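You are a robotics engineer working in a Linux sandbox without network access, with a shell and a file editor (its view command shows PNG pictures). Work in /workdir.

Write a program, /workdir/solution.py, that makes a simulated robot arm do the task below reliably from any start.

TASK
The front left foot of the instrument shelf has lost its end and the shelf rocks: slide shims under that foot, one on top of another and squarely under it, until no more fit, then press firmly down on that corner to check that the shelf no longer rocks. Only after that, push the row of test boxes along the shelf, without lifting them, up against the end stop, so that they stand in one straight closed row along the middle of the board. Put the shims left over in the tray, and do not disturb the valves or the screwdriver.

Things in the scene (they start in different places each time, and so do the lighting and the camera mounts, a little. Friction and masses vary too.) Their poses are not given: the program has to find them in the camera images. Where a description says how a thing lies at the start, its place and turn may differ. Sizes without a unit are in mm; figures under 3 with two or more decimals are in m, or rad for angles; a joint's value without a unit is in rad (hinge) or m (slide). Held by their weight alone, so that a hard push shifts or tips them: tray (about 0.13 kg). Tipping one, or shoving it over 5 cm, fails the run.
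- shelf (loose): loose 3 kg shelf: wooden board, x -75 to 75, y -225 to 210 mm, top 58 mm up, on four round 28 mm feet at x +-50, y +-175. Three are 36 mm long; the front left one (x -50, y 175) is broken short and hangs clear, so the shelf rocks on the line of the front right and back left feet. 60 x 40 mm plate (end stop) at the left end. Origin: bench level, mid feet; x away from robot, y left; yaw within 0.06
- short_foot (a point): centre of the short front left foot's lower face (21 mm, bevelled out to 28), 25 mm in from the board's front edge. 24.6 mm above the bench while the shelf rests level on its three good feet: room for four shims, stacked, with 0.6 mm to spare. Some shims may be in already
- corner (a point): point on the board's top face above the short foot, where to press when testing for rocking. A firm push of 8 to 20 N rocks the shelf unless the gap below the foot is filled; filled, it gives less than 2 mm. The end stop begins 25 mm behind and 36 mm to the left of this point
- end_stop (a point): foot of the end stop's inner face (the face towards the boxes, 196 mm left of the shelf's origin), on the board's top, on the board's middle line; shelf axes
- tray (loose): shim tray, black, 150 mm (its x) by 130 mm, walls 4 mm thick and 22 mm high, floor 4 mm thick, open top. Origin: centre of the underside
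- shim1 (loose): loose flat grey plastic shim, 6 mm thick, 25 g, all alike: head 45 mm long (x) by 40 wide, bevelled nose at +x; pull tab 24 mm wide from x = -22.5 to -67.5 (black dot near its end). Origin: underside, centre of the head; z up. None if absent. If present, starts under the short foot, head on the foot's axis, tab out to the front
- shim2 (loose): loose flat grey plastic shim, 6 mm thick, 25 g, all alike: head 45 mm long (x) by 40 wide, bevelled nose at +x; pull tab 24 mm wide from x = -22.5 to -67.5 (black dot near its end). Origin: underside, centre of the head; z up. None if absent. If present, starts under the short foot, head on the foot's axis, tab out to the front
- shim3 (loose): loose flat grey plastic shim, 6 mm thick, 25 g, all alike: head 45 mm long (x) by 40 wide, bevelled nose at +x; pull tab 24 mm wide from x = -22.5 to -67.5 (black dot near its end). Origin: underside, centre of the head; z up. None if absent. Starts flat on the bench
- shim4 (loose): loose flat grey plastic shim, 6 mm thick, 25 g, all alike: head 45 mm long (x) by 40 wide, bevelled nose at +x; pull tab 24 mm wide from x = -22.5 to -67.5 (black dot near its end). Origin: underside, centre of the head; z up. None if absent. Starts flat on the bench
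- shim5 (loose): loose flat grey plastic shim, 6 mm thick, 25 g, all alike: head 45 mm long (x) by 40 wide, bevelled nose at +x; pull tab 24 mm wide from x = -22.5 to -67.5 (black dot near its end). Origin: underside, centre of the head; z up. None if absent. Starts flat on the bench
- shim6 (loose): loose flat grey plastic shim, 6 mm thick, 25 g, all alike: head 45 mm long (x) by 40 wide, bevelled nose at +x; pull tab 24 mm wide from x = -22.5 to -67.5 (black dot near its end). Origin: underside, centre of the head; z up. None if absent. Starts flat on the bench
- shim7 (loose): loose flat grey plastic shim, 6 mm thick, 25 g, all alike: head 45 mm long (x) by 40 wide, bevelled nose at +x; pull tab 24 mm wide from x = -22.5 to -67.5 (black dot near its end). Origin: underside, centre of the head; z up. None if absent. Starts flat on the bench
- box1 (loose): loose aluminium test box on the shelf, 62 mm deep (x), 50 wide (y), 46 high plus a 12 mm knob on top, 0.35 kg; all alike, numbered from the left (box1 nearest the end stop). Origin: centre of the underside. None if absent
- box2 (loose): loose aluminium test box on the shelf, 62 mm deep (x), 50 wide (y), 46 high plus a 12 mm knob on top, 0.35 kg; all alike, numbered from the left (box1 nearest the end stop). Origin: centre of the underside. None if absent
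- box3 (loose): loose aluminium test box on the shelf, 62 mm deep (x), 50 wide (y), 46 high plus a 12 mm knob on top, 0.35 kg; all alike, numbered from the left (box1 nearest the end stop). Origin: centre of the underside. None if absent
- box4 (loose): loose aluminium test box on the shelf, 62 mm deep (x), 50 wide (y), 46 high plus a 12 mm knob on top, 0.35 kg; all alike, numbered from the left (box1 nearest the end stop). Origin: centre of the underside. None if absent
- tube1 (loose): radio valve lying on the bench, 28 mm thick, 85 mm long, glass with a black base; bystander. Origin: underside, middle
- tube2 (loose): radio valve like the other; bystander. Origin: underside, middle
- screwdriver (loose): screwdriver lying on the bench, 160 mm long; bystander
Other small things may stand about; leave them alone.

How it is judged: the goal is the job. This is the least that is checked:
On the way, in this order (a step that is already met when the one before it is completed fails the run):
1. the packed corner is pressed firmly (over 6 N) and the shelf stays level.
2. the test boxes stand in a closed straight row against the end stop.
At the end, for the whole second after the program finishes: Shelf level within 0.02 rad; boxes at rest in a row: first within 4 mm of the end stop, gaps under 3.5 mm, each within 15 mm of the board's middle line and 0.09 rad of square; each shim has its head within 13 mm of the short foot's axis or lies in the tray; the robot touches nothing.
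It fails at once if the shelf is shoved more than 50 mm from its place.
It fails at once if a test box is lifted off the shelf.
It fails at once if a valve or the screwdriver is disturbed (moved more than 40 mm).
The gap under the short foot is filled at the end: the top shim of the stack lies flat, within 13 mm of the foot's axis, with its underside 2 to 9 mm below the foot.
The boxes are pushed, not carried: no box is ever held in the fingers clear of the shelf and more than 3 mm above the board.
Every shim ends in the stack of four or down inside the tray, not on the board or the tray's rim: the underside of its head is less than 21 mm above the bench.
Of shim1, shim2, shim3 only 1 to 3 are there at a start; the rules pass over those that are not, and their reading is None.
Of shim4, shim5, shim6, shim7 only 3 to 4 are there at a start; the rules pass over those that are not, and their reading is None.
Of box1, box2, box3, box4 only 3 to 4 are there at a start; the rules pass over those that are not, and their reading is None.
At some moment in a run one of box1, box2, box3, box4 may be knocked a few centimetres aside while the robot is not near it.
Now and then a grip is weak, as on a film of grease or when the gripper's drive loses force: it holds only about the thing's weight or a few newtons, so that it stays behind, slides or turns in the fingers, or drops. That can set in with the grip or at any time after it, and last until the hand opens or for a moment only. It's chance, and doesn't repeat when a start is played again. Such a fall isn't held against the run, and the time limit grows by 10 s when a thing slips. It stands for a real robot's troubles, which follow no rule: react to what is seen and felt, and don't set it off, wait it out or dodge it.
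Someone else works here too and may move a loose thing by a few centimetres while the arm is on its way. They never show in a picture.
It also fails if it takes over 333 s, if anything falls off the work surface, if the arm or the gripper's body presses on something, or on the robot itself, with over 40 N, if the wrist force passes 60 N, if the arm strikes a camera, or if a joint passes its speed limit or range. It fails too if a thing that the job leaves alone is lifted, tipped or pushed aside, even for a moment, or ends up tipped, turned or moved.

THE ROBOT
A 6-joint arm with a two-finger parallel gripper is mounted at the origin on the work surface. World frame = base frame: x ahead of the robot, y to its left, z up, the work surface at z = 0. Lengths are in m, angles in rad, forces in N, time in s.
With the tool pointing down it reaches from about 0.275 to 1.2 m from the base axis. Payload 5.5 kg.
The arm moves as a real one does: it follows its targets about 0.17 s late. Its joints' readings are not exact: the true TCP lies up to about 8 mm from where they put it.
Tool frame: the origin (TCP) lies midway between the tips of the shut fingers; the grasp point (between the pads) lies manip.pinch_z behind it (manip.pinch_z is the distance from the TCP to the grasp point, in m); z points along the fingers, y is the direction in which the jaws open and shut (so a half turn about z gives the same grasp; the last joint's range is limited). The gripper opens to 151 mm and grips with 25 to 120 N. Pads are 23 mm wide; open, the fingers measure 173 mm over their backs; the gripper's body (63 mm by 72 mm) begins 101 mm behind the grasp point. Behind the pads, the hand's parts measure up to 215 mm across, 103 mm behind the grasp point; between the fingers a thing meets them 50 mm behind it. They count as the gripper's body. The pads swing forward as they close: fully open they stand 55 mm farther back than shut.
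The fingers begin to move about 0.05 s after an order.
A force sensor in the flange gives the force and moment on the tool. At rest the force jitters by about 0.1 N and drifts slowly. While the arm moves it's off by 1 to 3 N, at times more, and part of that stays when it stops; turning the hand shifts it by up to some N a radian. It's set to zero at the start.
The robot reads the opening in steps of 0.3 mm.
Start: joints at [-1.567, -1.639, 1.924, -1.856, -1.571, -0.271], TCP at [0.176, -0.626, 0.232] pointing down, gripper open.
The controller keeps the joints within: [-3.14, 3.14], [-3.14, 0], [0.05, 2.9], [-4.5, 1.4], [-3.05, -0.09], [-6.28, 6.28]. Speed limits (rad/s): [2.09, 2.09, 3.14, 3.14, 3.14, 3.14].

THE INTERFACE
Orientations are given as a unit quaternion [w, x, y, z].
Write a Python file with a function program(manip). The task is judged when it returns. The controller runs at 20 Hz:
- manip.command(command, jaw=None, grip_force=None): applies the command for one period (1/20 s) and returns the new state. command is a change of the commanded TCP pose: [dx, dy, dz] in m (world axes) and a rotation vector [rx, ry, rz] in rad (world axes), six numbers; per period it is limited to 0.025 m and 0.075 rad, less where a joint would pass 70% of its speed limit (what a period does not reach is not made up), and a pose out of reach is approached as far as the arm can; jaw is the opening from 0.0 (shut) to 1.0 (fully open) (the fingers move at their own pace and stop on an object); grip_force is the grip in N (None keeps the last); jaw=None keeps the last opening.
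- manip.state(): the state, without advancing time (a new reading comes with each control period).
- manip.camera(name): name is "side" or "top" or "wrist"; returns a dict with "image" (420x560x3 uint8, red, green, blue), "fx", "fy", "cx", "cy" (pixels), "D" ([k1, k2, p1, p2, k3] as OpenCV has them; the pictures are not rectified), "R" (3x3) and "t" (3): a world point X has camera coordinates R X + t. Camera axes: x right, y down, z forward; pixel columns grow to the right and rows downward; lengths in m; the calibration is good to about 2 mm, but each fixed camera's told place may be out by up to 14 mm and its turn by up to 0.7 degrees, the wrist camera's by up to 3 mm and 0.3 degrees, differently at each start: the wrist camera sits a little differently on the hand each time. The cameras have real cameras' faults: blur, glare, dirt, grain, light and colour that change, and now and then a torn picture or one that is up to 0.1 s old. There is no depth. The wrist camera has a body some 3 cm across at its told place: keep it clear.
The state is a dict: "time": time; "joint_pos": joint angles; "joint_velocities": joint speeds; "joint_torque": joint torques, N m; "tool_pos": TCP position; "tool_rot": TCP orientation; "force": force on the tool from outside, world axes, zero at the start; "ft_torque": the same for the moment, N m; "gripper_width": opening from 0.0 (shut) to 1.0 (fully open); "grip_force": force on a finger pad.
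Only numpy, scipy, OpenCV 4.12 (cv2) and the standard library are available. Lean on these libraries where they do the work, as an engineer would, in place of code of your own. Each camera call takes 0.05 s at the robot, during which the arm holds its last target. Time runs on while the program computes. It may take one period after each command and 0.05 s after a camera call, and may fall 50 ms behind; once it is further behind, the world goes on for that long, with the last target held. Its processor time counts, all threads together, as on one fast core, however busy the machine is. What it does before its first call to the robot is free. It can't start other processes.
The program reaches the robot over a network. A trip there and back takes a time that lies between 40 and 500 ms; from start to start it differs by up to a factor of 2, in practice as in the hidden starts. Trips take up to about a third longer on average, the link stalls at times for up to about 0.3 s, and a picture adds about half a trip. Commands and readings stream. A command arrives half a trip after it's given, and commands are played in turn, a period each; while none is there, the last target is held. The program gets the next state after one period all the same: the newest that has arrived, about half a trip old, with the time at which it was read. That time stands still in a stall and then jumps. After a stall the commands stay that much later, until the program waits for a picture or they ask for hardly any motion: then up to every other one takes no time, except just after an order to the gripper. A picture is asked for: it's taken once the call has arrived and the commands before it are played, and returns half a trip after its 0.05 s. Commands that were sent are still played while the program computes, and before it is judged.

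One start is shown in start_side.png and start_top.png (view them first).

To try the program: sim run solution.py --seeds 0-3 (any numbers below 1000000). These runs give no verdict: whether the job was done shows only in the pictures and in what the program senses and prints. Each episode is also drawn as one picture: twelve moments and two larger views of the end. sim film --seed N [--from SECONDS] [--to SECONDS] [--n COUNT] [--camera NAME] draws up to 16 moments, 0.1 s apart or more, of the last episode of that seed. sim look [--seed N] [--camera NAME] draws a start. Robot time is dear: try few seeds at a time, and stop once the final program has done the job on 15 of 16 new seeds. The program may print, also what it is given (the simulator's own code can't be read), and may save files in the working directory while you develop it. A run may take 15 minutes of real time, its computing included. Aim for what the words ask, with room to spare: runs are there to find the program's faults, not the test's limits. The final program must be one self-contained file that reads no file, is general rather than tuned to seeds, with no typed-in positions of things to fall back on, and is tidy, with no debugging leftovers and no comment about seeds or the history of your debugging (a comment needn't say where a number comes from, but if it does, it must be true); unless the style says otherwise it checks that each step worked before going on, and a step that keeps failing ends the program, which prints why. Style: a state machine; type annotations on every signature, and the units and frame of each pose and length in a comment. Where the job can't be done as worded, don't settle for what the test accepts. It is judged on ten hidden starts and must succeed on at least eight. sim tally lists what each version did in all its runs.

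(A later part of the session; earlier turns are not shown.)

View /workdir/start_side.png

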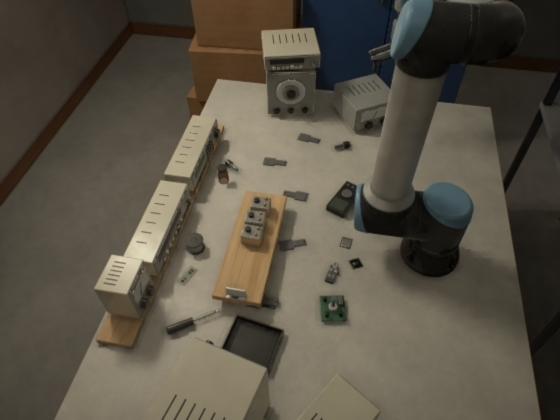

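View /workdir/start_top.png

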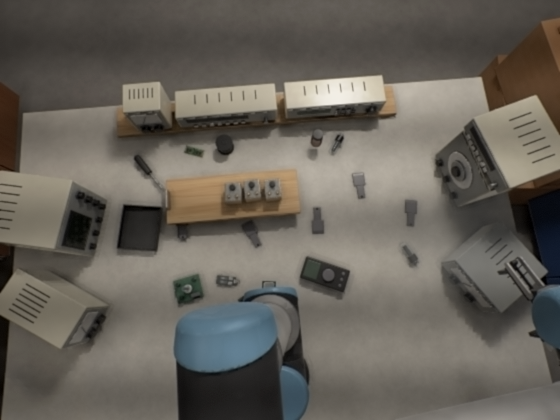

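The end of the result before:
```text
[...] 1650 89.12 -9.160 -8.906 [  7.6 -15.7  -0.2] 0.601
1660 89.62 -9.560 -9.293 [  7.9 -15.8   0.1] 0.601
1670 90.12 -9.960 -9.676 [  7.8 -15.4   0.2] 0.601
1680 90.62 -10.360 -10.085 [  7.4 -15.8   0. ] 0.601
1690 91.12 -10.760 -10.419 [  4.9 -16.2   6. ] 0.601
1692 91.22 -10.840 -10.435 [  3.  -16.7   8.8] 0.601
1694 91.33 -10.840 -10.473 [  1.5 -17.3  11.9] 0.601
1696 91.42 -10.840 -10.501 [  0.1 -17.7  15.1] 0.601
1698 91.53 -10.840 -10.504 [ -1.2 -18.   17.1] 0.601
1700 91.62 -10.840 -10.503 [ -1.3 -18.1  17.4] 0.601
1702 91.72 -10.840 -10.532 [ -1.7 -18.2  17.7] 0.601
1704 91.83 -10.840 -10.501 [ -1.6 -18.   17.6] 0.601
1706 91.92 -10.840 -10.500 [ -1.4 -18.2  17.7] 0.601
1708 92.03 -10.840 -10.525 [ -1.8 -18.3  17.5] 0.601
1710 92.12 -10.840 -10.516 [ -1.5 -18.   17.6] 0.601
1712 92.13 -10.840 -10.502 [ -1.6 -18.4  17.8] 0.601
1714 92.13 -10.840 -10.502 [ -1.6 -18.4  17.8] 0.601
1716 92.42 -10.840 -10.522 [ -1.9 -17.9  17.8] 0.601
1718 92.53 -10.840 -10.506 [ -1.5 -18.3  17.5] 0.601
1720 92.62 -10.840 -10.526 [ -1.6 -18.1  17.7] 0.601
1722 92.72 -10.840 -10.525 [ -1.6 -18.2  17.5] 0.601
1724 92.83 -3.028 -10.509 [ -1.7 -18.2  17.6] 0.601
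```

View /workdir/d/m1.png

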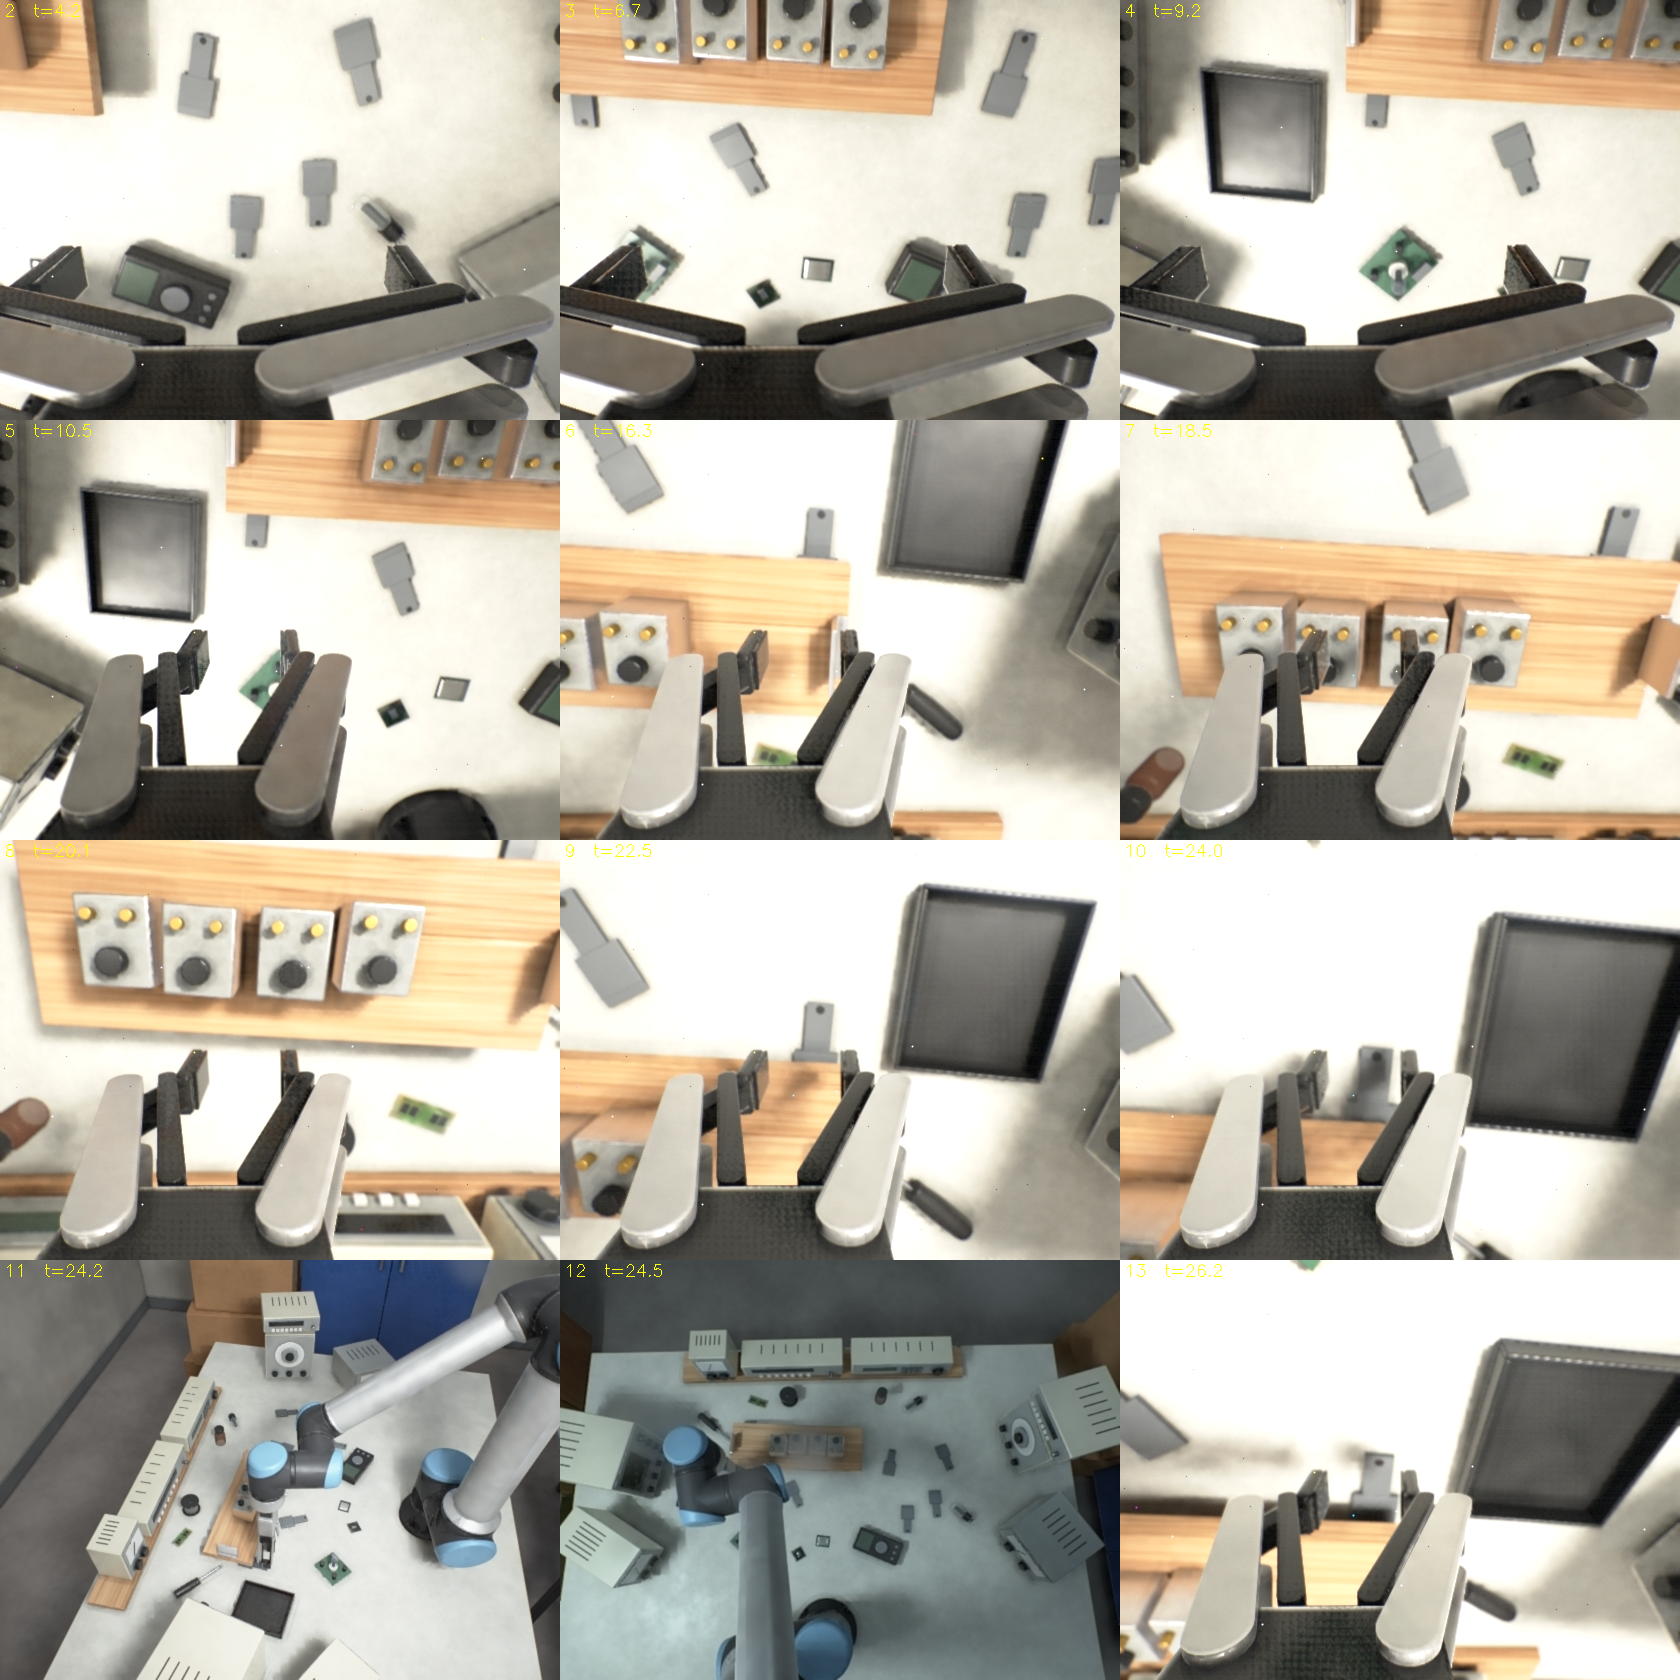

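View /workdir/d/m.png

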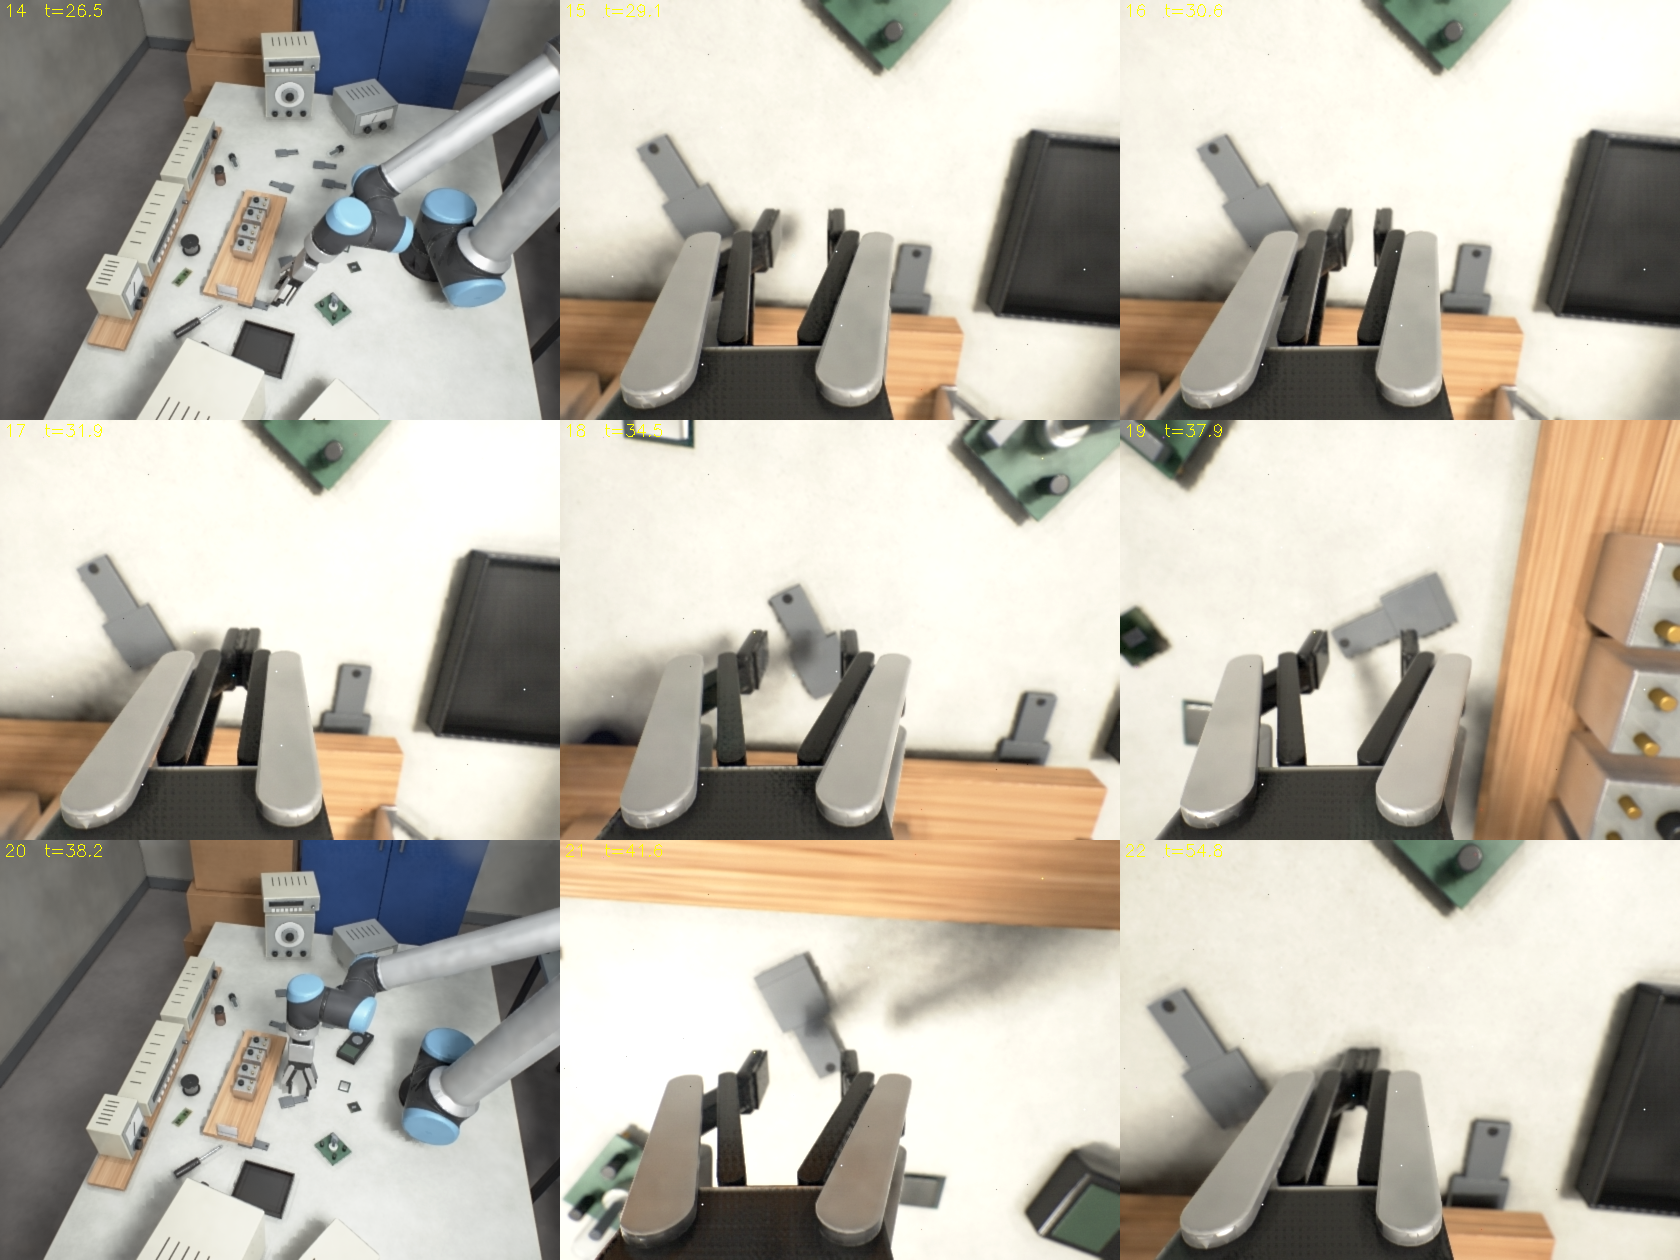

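```bash
cd /workdir; cat > dev/g.py <<'E'
import pickle,cv2,numpy as np
from scipy.spatial.transform import Rotation as Ro
P=pickle.load(open('d/e1.pkl','rb'))[0]
def K(c): return np.array([[c['fx'],0,c['cx']],[0,c['fy'],c['cy']],[0,0,1]])
def proj(c,X): return cv2.projectPoints(np.array(X,float).reshape(-1,3),cv2.Rodrigues(c['R'])[0],c['t'],K(c),c['D'])[0].reshape(-1,2)
def ortho(c,z,x0,y0,h,res):
    g=np.arange(h,-h,-res);X,Y=np.meshgrid(x0+g,y0+g,indexing='ij')
    p=proj(c,np.stack([X,Y,0*X+z],-1)).reshape(*X.shape,2).astype('f4');im=cv2.remap(c['image'][...,::-1].copy(),p,None,cv2.INTER_CUBIC)
    for k in range(0,len(g),int(round(.01/res))): im[k,::4]=(0,0,255);im[::4,k]=(0,0,255)
    return im
o=[ortho(P[18],.0098,.44,.105,.06,.0002),ortho(P[21],.0098,.44,.105,.06,.0002),ortho(P[8],.1078,.60,.05,.06,.0002)]
def tool(c,pts):
    q=c['s']['tool_rot'];return Ro.from_quat([*q[1:],q[0]]).apply(pts)+c['s']['tool_pos']
o2=[]
for i,w in((17,0),(18,.0453),(3,.151)):
    c=P[i];im=cv2.resize(c['image'][...,::-1],None,fx=2,fy=2,interpolation=cv2.INTER_CUBIC);im=(255*(im/255.)**.6).astype('u1')
    b=.08-np.sqrt(.08**2-w*w/4)
    for s in(1,-1):
      for x,y,z,col in[(.0115,0,0,(0,0,255)),(.0115,.011,0,(0,0,255)),(-.0115,0,0,(0,0,255)),(.0115,0,-.037,(0,255,0)),(-.0115,0,-.037,(0,255,0)),(.018,.032,-.066,(255,0,0)),(.018,.02,-.057,(255,0,0))]:
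        p=proj(c,tool(c,[x,s*(w/2+y),z-b]))[0]*2+.5;cv2.circle(im,tuple(p.round().astype(int)),2,col,-1)
    o2.append(im[240:840,200:800] if w<.1 else im[240:840,520:1120])
    q=c['s']['tool_rot'];R=Ro.from_quat([*q[1:],q[0]]);print(R.inv().apply(-c['R'].T@c['t']-c['s']['tool_pos']),(c['R']@R.as_matrix()).round(4))
cv2.imwrite('d/m.png',np.vstack([np.hstack([i[:600,:600] for i in o]),np.hstack(o2)]))
c=P[20];cv2.imwrite('d/m1.png',np.hstack([cv2.resize(P[k]['image'][200:340,230:350,::-1],None,fx=6,fy=6,interpolation=cv2.INTER_CUBIC) for k in (20,11)]))
E
python3 dev/g.py
```

View /workdir/d/m.png

View /workdir/d/m1.png

```text
[ 0.09032461  0.02234314 -0.22381424] [[ 7.000e-04  1.000e+00  6.000e-04]
 [-9.436e-01  9.000e-04 -3.312e-01]
 [-3.312e-01 -3.000e-04  9.436e-01]]
[ 0.09033338  0.02235267 -0.22381271] [[ 8.000e-04  1.000e+00  6.000e-04]
 [-9.436e-01  9.000e-04 -3.312e-01]
 [-3.312e-01 -3.000e-04  9.436e-01]]
[ 0.09033021  0.0223511  -0.2238044 ] [[ 7.000e-04  1.000e+00  6.000e-04]
 [-9.436e-01  9.000e-04 -3.312e-01]
 [-3.312e-01 -3.000e-04  9.436e-01]]
```

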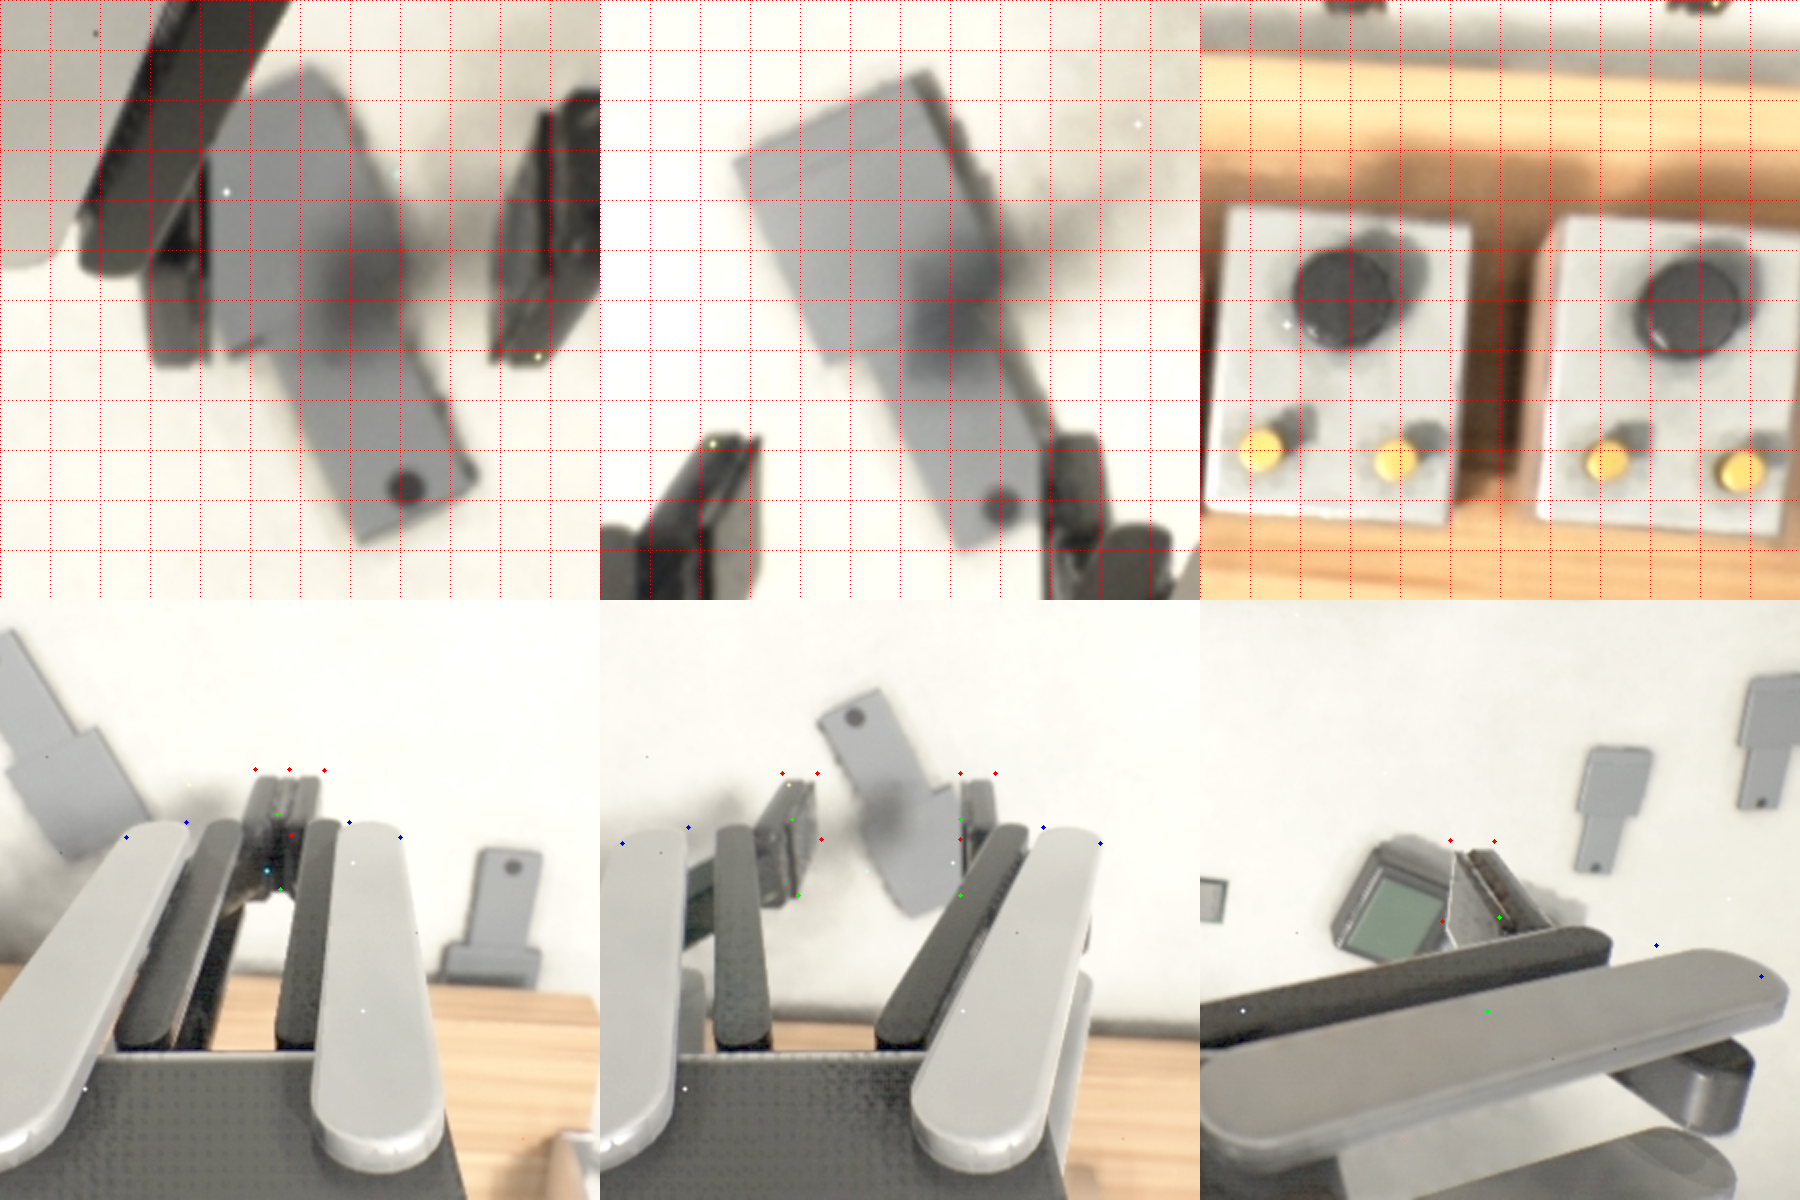

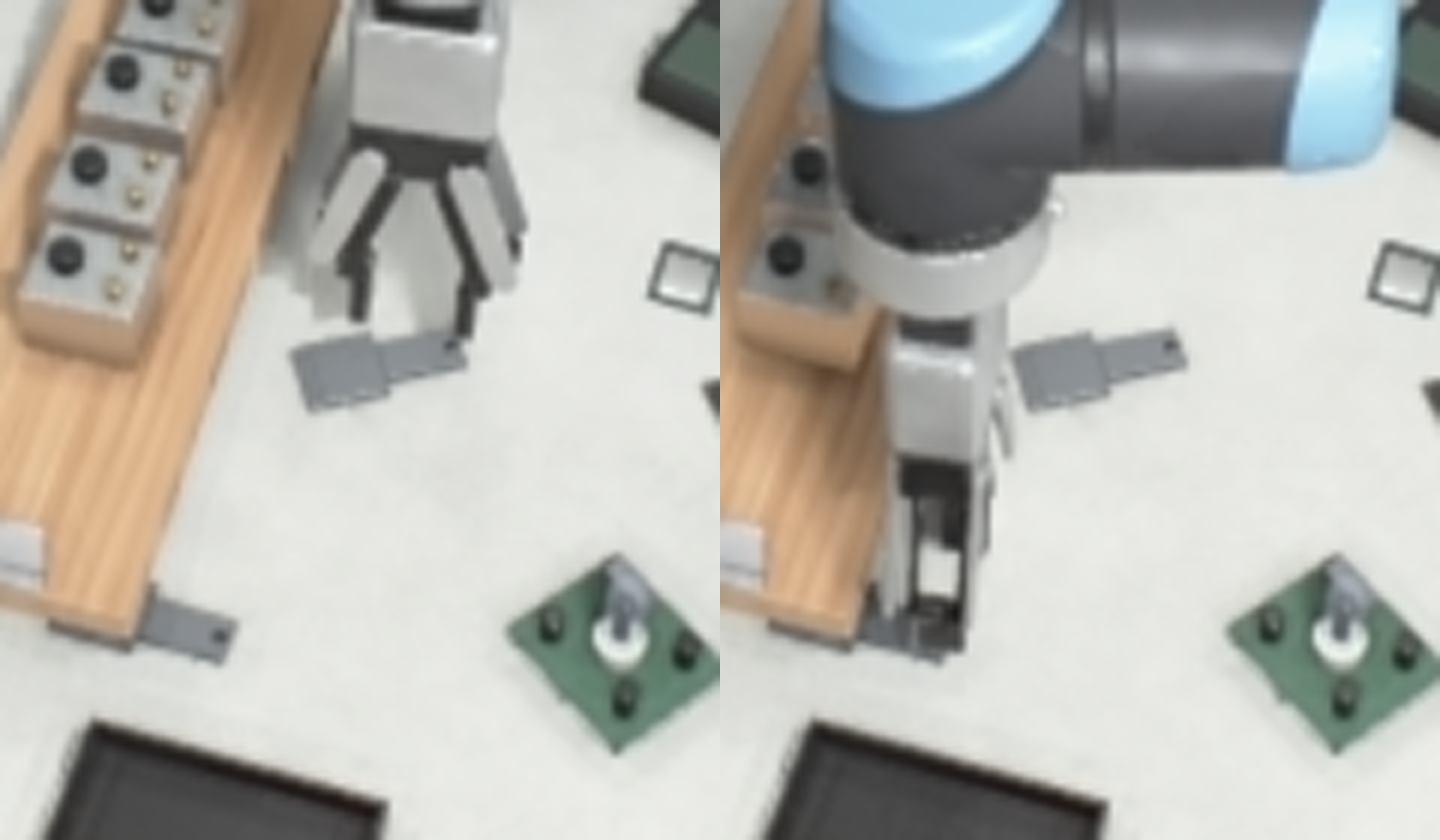

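```bash
cd /workdir; cat > solution.py <<'E'
"""Shim the shelf's short foot, test the corner, close up the row of boxes, stow the spare shims.

Lengths are in m, angles in rad, forces in N, times in s. A pose is [x, y, z, yaw] with z up; the
tool always points straight down. Frames:
  world  the robot's base frame, as the joint readings give it
  hand   origin at the TCP, x towards the wrist camera, jaws opening along y
  shelf, shim, box, tray  as in the task's description
Things are found by fitting their known outlines to the pictures; heights are settled by touch.
"""
from __future__ import annotations

import copy
import itertools
from collections import Counter
from dataclasses import dataclass
from enum import Enum, auto
from typing import Any, Callable, Sequence

import cv2
import numpy as np
from scipy.ndimage import maximum_filter
from scipy.optimize import least_squares
from scipy.spatial.transform import Rotation

Array = np.ndarray
Numbers = Sequence[float] | Array

# Shelf frame, m.
BOARD_FRONT, BOARD_BACK, BOARD_RIGHT, BOARD_LEFT = -0.075, 0.075, -0.225, 0.210
BOARD_UNDERSIDE, BOARD_TOP = 0.036, 0.058
FOOT_X, FOOT_Y, FOOT_RADIUS = -0.050, 0.175, 0.014
CORNER_X, CORNER_Y = -0.055, 0.160
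STOP_Y = 0.196
LANE_X = -0.165  # TCP line on which a held shim can turn clear of the board

# Shim frame, m.
NOSE_X, NECK_X, TAB_END_X, DOT_X = 0.0225, -0.0225, -0.0675, -0.061
SHIM_THICKNESS, HEAD_WIDTH, TAB_WIDTH = 0.006, 0.040, 0.024
SHIM_MIDDLE_X = (NOSE_X + TAB_END_X) / 2
FULL_STACK = 4

BOX_DEPTH, BOX_WIDTH, BOX_HEIGHT = 0.062, 0.050, 0.046  # m along the box's x, y, z
TRAY_LENGTH, TRAY_WIDTH, TRAY_WALL, TRAY_FLOOR = 0.150, 0.130, 0.022, 0.004  # m; x, y, z, z

# Hand frame, m.
MAX_OPENING, FINGER_LINK = 0.151, 0.080
PAD_HALF_WIDTH, PAD_THICKNESS, PAD_LENGTH = 0.0115, 0.011, 0.037
CAMERA_X, CAMERA_Y = 0.090, -0.022

# TCP heights above the bench, m.
SURVEY_Z, ROW_VIEW_Z, HOVER_Z, CARRY_Z, CLOSE_VIEW_Z = 0.33, 0.25, 0.135, 0.070, 0.030
TIP_GAP = 0.0007  # fingertips above the underside of a held shim

PERIOD = 0.05  # s
TRAVEL_SPEED, TURN_SPEED = 0.35, 1.2  # m/s, rad/s


class Failure(Exception):
    """The job cannot go on."""


# ---------------------------------------------------------------------------- geometry

def wrap(angle: float) -> float:
    return (angle + np.pi) % (2 * np.pi) - np.pi


def turn(yaw: float) -> Array:
    """2x2 rotation matrix."""
    return np.array([[np.cos(yaw), -np.sin(yaw)], [np.sin(yaw), np.cos(yaw)]])


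def compose(frame: Numbers, pose: Numbers) -> Array:
    """A pose given in `frame`, expressed in the frame's parent."""
    result = np.add(frame, pose, dtype=float)
    result[:2] = frame[:2] + turn(frame[3]) @ pose[:2]
    return result


def relative(frame: Numbers, pose: Numbers) -> Array:
    """A pose given in the parent of `frame`, expressed in `frame`."""
    offset = np.subtract(pose, frame, dtype=float)
    return np.array([*turn(-frame[3]) @ offset[:2], offset[2], wrap(offset[3])])


def invert(pose: Numbers) -> Array:
    return relative(pose, np.zeros(4))


def at_height(pose: Array, z: float) -> Array:
    return np.array([pose[0], pose[1], z, pose[3]])


def place(frame: Array, points: Array) -> Array:
    """Points (N x 2 or N x 3, m) given in `frame`, expressed in the frame's parent."""
    result = points + frame[:points.shape[1]]
    result[:, :2] = frame[:2] + points[:, :2] @ turn(frame[3]).T
    return result


def block(xs: Numbers, ys: Numbers, zs: Numbers) -> Array:
    """All points (N x 3) with the given coordinates."""
    return np.array(list(itertools.product(xs, ys, zs)))


def board_distance(points: Array) -> float:
    """Least level distance (m, negative inside) from shelf-frame points to the board."""
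    outside = np.maximum([BOARD_FRONT, BOARD_RIGHT] - points[:, :2], points[:, :2] - [BOARD_BACK, BOARD_LEFT])
    return float(np.min(np.linalg.norm(outside.clip(min=0), axis=1) + outside.max(axis=1).clip(max=0)))


def tip_rise(opening: float) -> float:
    """Height (m) of the fingertips above the TCP at a jaw opening (m)."""
    return FINGER_LINK - np.sqrt(FINGER_LINK ** 2 - (opening / 2) ** 2)


# ---------------------------------------------------------------------------- outlines

class Cue(Enum):
    """How the inside of an outline differs from what lies around it."""
    DARK = auto()
    YELLOW = auto()
    GREY = auto()


@dataclass(frozen=True)
class Outline:
    """Upright wall of a thing. A camera sees its lower rim where it faces the wall, else its upper."""
    points: Array  # N x 2, m, the thing's frame
    normals: Array  # N x 2, outward
    low: float  # m, the thing's frame
    high: float  # m, the thing's frame
    cue: Cue


Shape = tuple[Outline, ...]


def walls(corners: Sequence[Numbers], low: float, high: float, cue: Cue, spacing: float = 0.003) -> Outline:
    """Outline along corners (m, the thing's frame) listed anticlockwise."""
    points, normals = [], []
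    for start, end in itertools.pairwise(np.array(corners, dtype=float)):
        length = np.linalg.norm(end - start)
        along = (end - start) / length
        steps = np.linspace(0.002, length - 0.002, max(2, round(length / spacing)))
        points += [start + step * along for step in steps]
        normals += [[along[1], -along[0]]] * len(steps)
    return Outline(np.array(points), np.array(normals), low, high, cue)


def rectangle(length: float, width: float) -> list[tuple[float, float]]:
    """Closed anticlockwise corner list (m) about the origin."""
    x, y = length / 2, width / 2
    return [(x, y), (-x, y), (-x, -y), (x, -y), (x, y)]


def circle(x: float, y: float, radius: float, low: float, high: float, cue: Cue, count: int) -> Outline:
    """Outline of an upright cylinder (m, the thing's frame)."""
    angles = np.linspace(0, 2 * np.pi, count, endpoint=False)
    normals = np.column_stack([np.cos(angles), np.sin(angles)])
    return Outline([x, y] + radius * normals, normals, low, high, cue)


def board_edge(start: Numbers, end: Numbers, spacing: float) -> Outline:
    return walls([start, end], BOARD_UNDERSIDE, BOARD_TOP, Cue.YELLOW, spacing)


BOARD: Shape = (  # front edge, left edge in front of the end stop, the other edges
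    board_edge((BOARD_FRONT, BOARD_LEFT), (BOARD_FRONT, BOARD_RIGHT), 0.006),
    board_edge((-0.036, BOARD_LEFT), (BOARD_FRONT, BOARD_LEFT), 0.002),
    board_edge((BOARD_FRONT, BOARD_RIGHT), (BOARD_BACK, BOARD_RIGHT), 0.004),
    board_edge((BOARD_BACK, BOARD_RIGHT), (BOARD_BACK, BOARD_LEFT), 0.008),
    board_edge((BOARD_BACK, BOARD_LEFT), (0.036, BOARD_LEFT), 0.003))
BOARD_BLOCK = block((BOARD_FRONT - 0.002, BOARD_BACK + 0.002), (BOARD_RIGHT - 0.002, BOARD_LEFT + 0.002),
                    (BOARD_UNDERSIDE, BOARD_TOP))

TAB_CORNERS = [(NECK_X, TAB_WIDTH / 2), (TAB_END_X, TAB_WIDTH / 2),
               (TAB_END_X, -TAB_WIDTH / 2), (NECK_X, -TAB_WIDTH / 2)]
HEAD_CORNERS = [(NECK_X, -TAB_WIDTH / 2), (NECK_X, -HEAD_WIDTH / 2), (NOSE_X, -HEAD_WIDTH / 2),
                (NOSE_X, HEAD_WIDTH / 2), (NECK_X, HEAD_WIDTH / 2), (NECK_X, TAB_WIDTH / 2)]
HEAD = walls(HEAD_CORNERS, 0.0, SHIM_THICKNESS - 0.001, Cue.DARK)
TAB = walls(TAB_CORNERS, 0.0, SHIM_THICKNESS, Cue.DARK)
DOT = circle(DOT_X, 0.0, 0.0035, SHIM_THICKNESS, SHIM_THICKNESS, Cue.DARK, 20)
SHIM: Shape = (HEAD, TAB)
SHIM_POINTS = np.vstack([HEAD.points, TAB.points])
SHIM_BLOCK = block((TAB_END_X, NOSE_X + 0.004), (-0.024, 0.024), (0.0, SHIM_THICKNESS))

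BOX: Shape = (  # lid, knob, two brass posts
    walls(rectangle(BOX_DEPTH, BOX_WIDTH), BOX_HEIGHT, BOX_HEIGHT, Cue.GREY, 0.004),
    circle(0.012, 0.0, 0.009, BOX_HEIGHT, BOX_HEIGHT + 0.012, Cue.DARK, 28),
    *(circle(-0.018, y, 0.004, BOX_HEIGHT, BOX_HEIGHT + 0.010, Cue.YELLOW, 12) for y in (-0.013, 0.013)))

TRAY: Shape = (walls(rectangle(TRAY_LENGTH, TRAY_WIDTH), 0.0, TRAY_WALL, Cue.DARK, 0.005),)


def pad_shape(opening: float) -> Shape:
    """The pads' inner and camera-side faces (hand frame) at a jaw opening (m)."""
    x, inner, outer, low = PAD_HALF_WIDTH - 0.001, opening / 2, opening / 2 + PAD_THICKNESS, tip_rise(opening)
    lines = ([(x, inner), (x, outer)], [(x, -outer), (x, -inner)],
             [(0.0, inner), (x, inner)], [(x, -inner), (0.0, -inner)])
    return tuple(walls(line, low, low + PAD_LENGTH, Cue.DARK, 0.001) for line in lines)


def hand_blocks(opening: float) -> list[Array]:
    """Convex point sets (m, hand frame) that together cover the gripper at a jaw opening (m)."""
    half, rise = opening / 2, tip_rise(opening)
    blocks = [block((-0.036, 0.036), (-0.045, 0.045), (0.115, 0.170))]
    for side in (-1, 1):
        pad = block((-0.013, 0.013), (side * (half - 0.002), side * (half + 0.013)), (rise - 0.002, rise + 0.045))
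        knuckle = block((-0.021, 0.021), (side * (half + 0.004), side * (half + 0.037)), (rise + 0.052, rise + 0.075))
        root = block((-0.034, 0.034), (side * 0.006, side * 0.040), (0.125, 0.150))
        blocks += [pad, np.vstack([knuckle, root])]
    return blocks


# ---------------------------------------------------------------------------- vision

class View:
    """An undistorted picture, split into cue images, with its camera's world pose."""

    def __init__(self, shot: dict[str, Any], shift: Numbers = (0.0, 0.0, 0.0)) -> None:
        """`shift` (m, world) corrects the camera's told place."""
        lens = np.array([[shot["fx"], 0, shot["cx"]], [0, shot["fy"], shot["cy"]], [0, 0, 1]])
        self.focal = shot["fx"]
        self.centre = -shot["R"].T @ shot["t"] + shift  # m, world
        self.matrix = lens @ np.column_stack([shot["R"], -shot["R"] @ self.centre])
        image = cv2.undistort(cv2.medianBlur(shot["image"], 3), lens, shot["D"]).astype(np.float32)
        inside = cv2.undistort(np.full(image.shape[:2], 255, np.uint8), lens, shot["D"]) == 255
        self.clear = cv2.erode(inside.astype(np.uint8), np.ones((5, 5)), borderValue=0)
        soft = np.log(cv2.GaussianBlur(image, (0, 0), 1.0) + 8)
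        warmth = soft[..., 0] - soft[..., 2]
        yellow = np.clip((warmth - np.percentile(warmth[::4, ::4], 30) - 0.08) / 0.35, 0, 1).astype(np.float32)
        dark = -np.log(cv2.GaussianBlur(image.mean(axis=2), (0, 0), 0.7) + 8)
        self.cues = {Cue.DARK: dark, Cue.YELLOW: yellow, Cue.GREY: -yellow}

    def project(self, points: Array) -> Array:
        """Pixels of world points (... x 3, m)."""
        rays = points @ self.matrix[:, :3].T + self.matrix[:, 3]
        return (rays[..., :2] / rays[..., 2:]).astype(np.float32)

    def without(self, frame: Array, blocks: Sequence[Array]) -> View:
        """This view less what the convex point sets (m, in the world pose `frame`) cover."""
        view = copy.copy(self)
        view.clear = self.clear.copy()
        for points in blocks:
            hull = cv2.convexHull(self.project(place(frame, points)))
            cv2.fillConvexPoly(view.clear, hull.round().astype(np.int32), 0)
        return view

    def slopes(self, cue: Cue, corner: Array, size: tuple[int, int], cell: float) -> Array:
        """Soft unit gradients (2 x rows x columns) on a level grid that starts at the world pose `corner`."""
        plane = np.zeros((4, 3))
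        plane[:2, :2] = turn(corner[3]) * cell
        plane[:, 2] = [*corner[:3], 1]
        grid, clear = (cv2.warpPerspective(image, self.matrix @ plane, size, flags=cv2.WARP_INVERSE_MAP | mode)
                       for image, mode in ((self.cues[cue], cv2.INTER_LINEAR), (self.clear, cv2.INTER_NEAREST)))
        slope = np.array(np.gradient(cv2.GaussianBlur(grid, (0, 0), 1.0))[::-1])
        softness = 0.025 if cue is Cue.DARK else 0.06
        return slope / np.sqrt((slope ** 2).sum(axis=0) + softness ** 2) * cv2.erode(clear, np.ones((5, 5)))

    def edges(self, outline: Outline, pose: Array, reach: float) -> tuple[Array, Array, Array]:
        """Look up to `reach` (m) either side of each visible outline point for the picture's edge.

        Returns the edges' outward offsets (m), their contrasts, and the offsets' derivatives by the pose.
        """
        points, normals = place(pose, outline.points), outline.normals @ turn(pose[3]).T
        outward = np.sum((points - self.centre[:2]) * normals, axis=1)
        heights = pose[2] + np.where(outward < 0, outline.low, outline.high)
        step = np.linalg.norm(self.centre - [*points.mean(axis=0), heights.mean()]) / self.focal / 3
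        count = int(reach / step) + 4
        offsets = np.arange(-count, count + 1) * step
        across = np.pad(normals, ((0, 0), (0, 1)))[:, None] * offsets[:, None]
        pixels = self.project(np.column_stack([points, heights])[:, None] + across)
        profile = cv2.remap(self.cues[outline.cue], pixels, None, cv2.INTER_LINEAR)
        clear = cv2.remap(self.clear, pixels, None, cv2.INTER_NEAREST)
        clear = clear[:, :-8] & clear[:, 8:]
        contrast, offsets = (profile[:, :-8] - profile[:, 8:]) * clear, offsets[4:-4]
        best = np.argmax(contrast * (1 - 0.4 * (offsets / reach) ** 2), axis=1)
        arms = points - pose[:2]
        derivatives = np.column_stack([normals, outward / (self.centre[2] - heights),
                                       arms[:, 0] * normals[:, 1] - arms[:, 1] * normals[:, 0]])
        seen = clear[:, count - 4] > 0
        return offsets[best][seen], contrast[np.arange(len(best)), best][seen], derivatives[seen]


@dataclass
class Match:
    pose: Array  # world
    support: Array  # for each outline, the share of its visible points that lie on an edge
    quality: float  # the same share over the whole shape
    seen: float  # share of the shape's points that are visible
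    contrast: float  # median step in the cue across the visible points


LEVEL = (0.02, 0.02, 1e-5, 0.5)  # m, m, m, rad: prior spreads for a pose of known height
ANY_HEIGHT = (0.02, 0.02, 0.01, 0.5)
MIN_CONTRAST = 0.05


def fit(views: Sequence[View], shape: Shape, guess: Array, spread: Numbers = LEVEL, reach: float = 0.006,
        tolerance: float = 0.002) -> Match:
    """Refine a world pose so that the shape's outlines lie on edges (`reach`, `tolerance` in m)."""
    pose = guess.copy()
    for span in (reach, max(reach / 2, 0.003), 0.003):
        found = [view.edges(outline, pose, span) for outline in shape for view in views]
        offsets, contrasts, derivatives = map(np.concatenate, zip(*found))
        strong = contrasts > MIN_CONTRAST
        system = np.vstack([derivatives[strong] / 0.0007, np.diag(1 / np.array(spread))])
        wanted = np.concatenate([offsets[strong] / 0.0007, (guess - pose) / spread])
        start = np.linalg.lstsq(system, wanted, rcond=None)[0]
        pose += least_squares(lambda change: system @ change - wanted, start, lambda _: system,
                              loss="cauchy", x_scale="jac", max_nfev=12).x
    hits, contrasts = [], []
    for outline in shape:
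        offsets, contrast, _ = map(np.concatenate, zip(*(view.edges(outline, pose, 2 * tolerance) for view in views)))
        hits.append((np.abs(offsets) < tolerance) & (contrast > MIN_CONTRAST))
        contrasts += list(contrast)
    visible, total = len(contrasts), len(views) * sum(len(outline.points) for outline in shape)
    return Match(pose, np.array([hit.sum() / max(len(hit), 1) for hit in hits]),
                 sum(hit.sum() for hit in hits) / max(visible, 1), visible / total, np.median(contrasts or [0.0]))


def search(views: Sequence[View], shape: Shape, centre: Array, extent: Numbers, yaws: Numbers, cell: float,
           limit: int = 1) -> list[tuple[float, Array]]:
    """Best (score, world pose) pairs within `extent` (m, +-x, +-y) and `yaws` of the world pose `centre`."""
    middle = np.vstack([outline.points for outline in shape]).mean(axis=0)
    radius = int(max(np.linalg.norm(outline.points - middle, axis=1).max() for outline in shape) / cell) + 2
    columns, rows = (2 * (int(half / cell) + radius) + 1 for half in extent)
    corner = compose(centre, [middle[0] - columns // 2 * cell, middle[1] - rows // 2 * cell, 0, 0])
    layers: dict[tuple[Cue, float], list[Outline]] = {}
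    for outline in shape:
        layers.setdefault((outline.cue, round((outline.low + outline.high) / 2, 3)), []).append(outline)
    scores = np.zeros((len(yaws), rows - 2 * radius, columns - 2 * radius), np.float32)
    for (cue, height), outlines in layers.items():
        slopes = np.mean([view.slopes(cue, corner + [0, 0, height, 0], (columns, rows), cell) for view in views], axis=0)
        slopes = np.dstack(slopes).astype(np.float32)
        points = np.vstack([outline.points for outline in outlines]) - middle
        normals = np.vstack([outline.normals for outline in outlines])
        for score, yaw in zip(scores, yaws):
            template = np.zeros((2 * radius + 1, 2 * radius + 1, 2), np.float32)
            cells = np.round(points @ turn(yaw).T / cell).astype(int) + radius
            np.add.at(template, (cells[:, 1], cells[:, 0]), -normals @ turn(yaw).T)
            score += cv2.matchTemplate(slopes, template, cv2.TM_CCORR)
    best = scores.max(axis=0) / sum(len(outline.points) for outline in shape)
    peaks = np.argwhere(best == maximum_filter(best, 2 * int(0.02 / cell) + 1))
    results = []
    for row, column in sorted(peaks, key=lambda peak: -best[tuple(peak)])[:limit]:
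        spot = [(column + radius) * cell, (row + radius) * cell, 0, yaws[scores[:, row, column].argmax()]]
        results.append((float(best[row, column]), compose(compose(corner, spot), [*-middle, 0, 0])))
    return results


ALL_ROUND = np.linspace(-np.pi, np.pi, 48, endpoint=False)  # rad


def find_shims(view: View, centre: Array, extent: Numbers, limit: int) -> list[Match]:
    """Shims lying within `extent` (m, +-x, +-y) of the world pose `centre`, at its height."""
    matches = [fit([view], SHIM, pose) for score, pose in search([view], SHIM, centre, extent, ALL_ROUND, 0.0025, limit)
               if score > 0.35]
    return [match for match in matches if match.seen > 0.6 and match.support.min() > 0.65 and match.quality > 0.75]


def find_boxes(view: View, centre: Array, extent: Numbers, limit: int) -> list[Array]:
    """World poses of the boxes within `extent` (m, +-x, +-y) of the world pose `centre`, at its height."""
    found = search([view], BOX, centre, extent, np.linspace(-0.9, 0.9, 15), 0.0015, limit)
    matches = [fit([view], BOX, pose, reach=0.004) for score, pose in found if score > 0.3]
    return [match.pose for match in matches if match.support[1] > 0.6 and match.quality > 0.5]


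def find_tray(view: View, centre: Array, extent: Numbers) -> Match | None:
    """The tray, if it lies within `extent` (m, +-x, +-y) of the world pose `centre`."""
    found = search([view], TRAY, centre, extent, ALL_ROUND[12:36], 0.004, 3)
    matches = [fit([view], TRAY, pose, reach=0.012, tolerance=0.003) for _, pose in found]
    matches = [match for match in matches if match.seen > 0.45 and match.quality > 0.7]
    return max(matches, key=lambda match: match.quality * match.seen, default=None)


# ---------------------------------------------------------------------------- arm

class Arm:
    """Straight moves, force-guarded moves and the jaws, over a link that lags."""

    def __init__(self, manip: Any) -> None:
        self.manip = manip
        self.state = manip.state()
        self.target = np.zeros(4)  # commanded TCP pose, world; its yaw is not wrapped
        self.target = self.pose

    @property
    def pose(self) -> Array:
        """The TCP's last reported world pose."""
        axis = Rotation.from_quat(self.state["tool_rot"], scalar_first=True).apply([1, 0, 0])
        yaw = self.target[3] + wrap(np.arctan2(axis[1], axis[0]) - self.target[3])
        return np.array([*self.state["tool_pos"], yaw])

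    @property
    def opening(self) -> float:
        """Jaw opening, m."""
        return self.state["gripper_width"] * MAX_OPENING

    def step(self, change: Numbers = (0.0, 0.0, 0.0, 0.0), **jaws: float) -> None:
        """One control period, changing the target by a world-axes pose difference."""
        self.state = self.manip.command([*change[:3], 0.0, 0.0, change[3]], **jaws)
        self.target = self.target + change

    def rest(self, periods: int = 4) -> Array:
        """Hold still; returns the mean force (N, world axes)."""
        forces = []
        for _ in range(periods):
            self.step()
            forces.append(self.state["force"])
        return np.mean(forces, axis=0)

    def settle(self) -> bool:
        """Wait until the arm is at its target; False if it has stopped short of it."""
        deadline = self.state["time"] + 1.5
        while self.state["time"] < deadline:
            if np.all(np.abs(self.pose - self.target) < [0.0006, 0.0006, 0.0003, 0.004]):
                return True
            self.step()
        return False

    def glide(self, goal: Array, speed: float = TRAVEL_SPEED, stop: Callable[[], bool] = lambda: False) -> bool:
        """Send a straight move to a world pose at `speed` (m/s); False if `stop` cut it short."""
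        change = goal - self.target
        change[3] = wrap(change[3])
        if abs(self.target[3] + change[3]) > 1.35 * np.pi:
            change[3] -= np.copysign(2 * np.pi, change[3])
        periods = max(np.linalg.norm(change[:3]) / speed, abs(change[3]) / TURN_SPEED) / PERIOD
        if periods < 0.001:
            return True
        ramp = int(np.clip(np.sqrt(6 * periods), 2, 6))
        ticks = np.arange(1, int(np.ceil(periods)) + ramp)
        shares = np.minimum(np.minimum(ticks, ticks[::-1]), ramp)
        for share in shares / shares.sum():
            self.step(change * share)
            if stop():
                return False
        return True

    def move(self, goal: Array, speed: float = TRAVEL_SPEED) -> None:
        """Move to a world pose through free space and come to rest there."""
        for _ in range(2):
            self.glide(goal, speed)
            if self.settle():
                return
            self.target = self.pose
        raise Failure(f"the arm does not reach {goal.round(3)}")

    def slide(self, goal: Array, speed: float, limit: float) -> bool:
        """Move from rest to a world pose; False if the force changed by `limit` (N) on the way."""
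        zero = self.rest(3)
        return self.glide(goal, speed, lambda: np.linalg.norm(self.state["force"] - zero) > limit)

    def feel(self, direction: Numbers, distance: float, force: float, zero: Array, lead: float = 0.0006) -> bool:
        """Creep up to `distance` (m) along a world unit vector; True once it resists with `force` (N) over `zero`.

        The target stays within `lead` (m) of the reported pose, which bounds the force however late the link is.
        """
        end = self.target[:3] @ direction + distance
        deadline = self.state["time"] + 4 + distance / lead
        while self.state["time"] < deadline:
            if (zero - self.state["force"]) @ direction > force:
                return True
            reported, commanded = self.pose[:3] @ direction, self.target[:3] @ direction
            if reported > end - 0.0001:
                break
            advance = np.clip(min(reported + lead, end) - commanded, 0, lead / 4)
            self.step([*advance * np.array(direction), 0.0])
        return False

    def touch_down(self, distance: float) -> float | None:
        """Creep down up to `distance` (m); the TCP's world z (m) at contact, or None."""
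        return self.pose[2] if self.feel((0, 0, -1), distance, 3.0, self.rest()) else None

    def order_jaws(self, opening: float, force: float = 25.0) -> None:
        """Start the jaws towards an opening (m) with a grip force (N)."""
        self.step(jaw=opening / MAX_OPENING, grip_force=force)

    def set_jaws(self, opening: float, force: float = 25.0) -> None:
        """Drive the jaws to an opening (m) and wait until they are there or have closed on something."""
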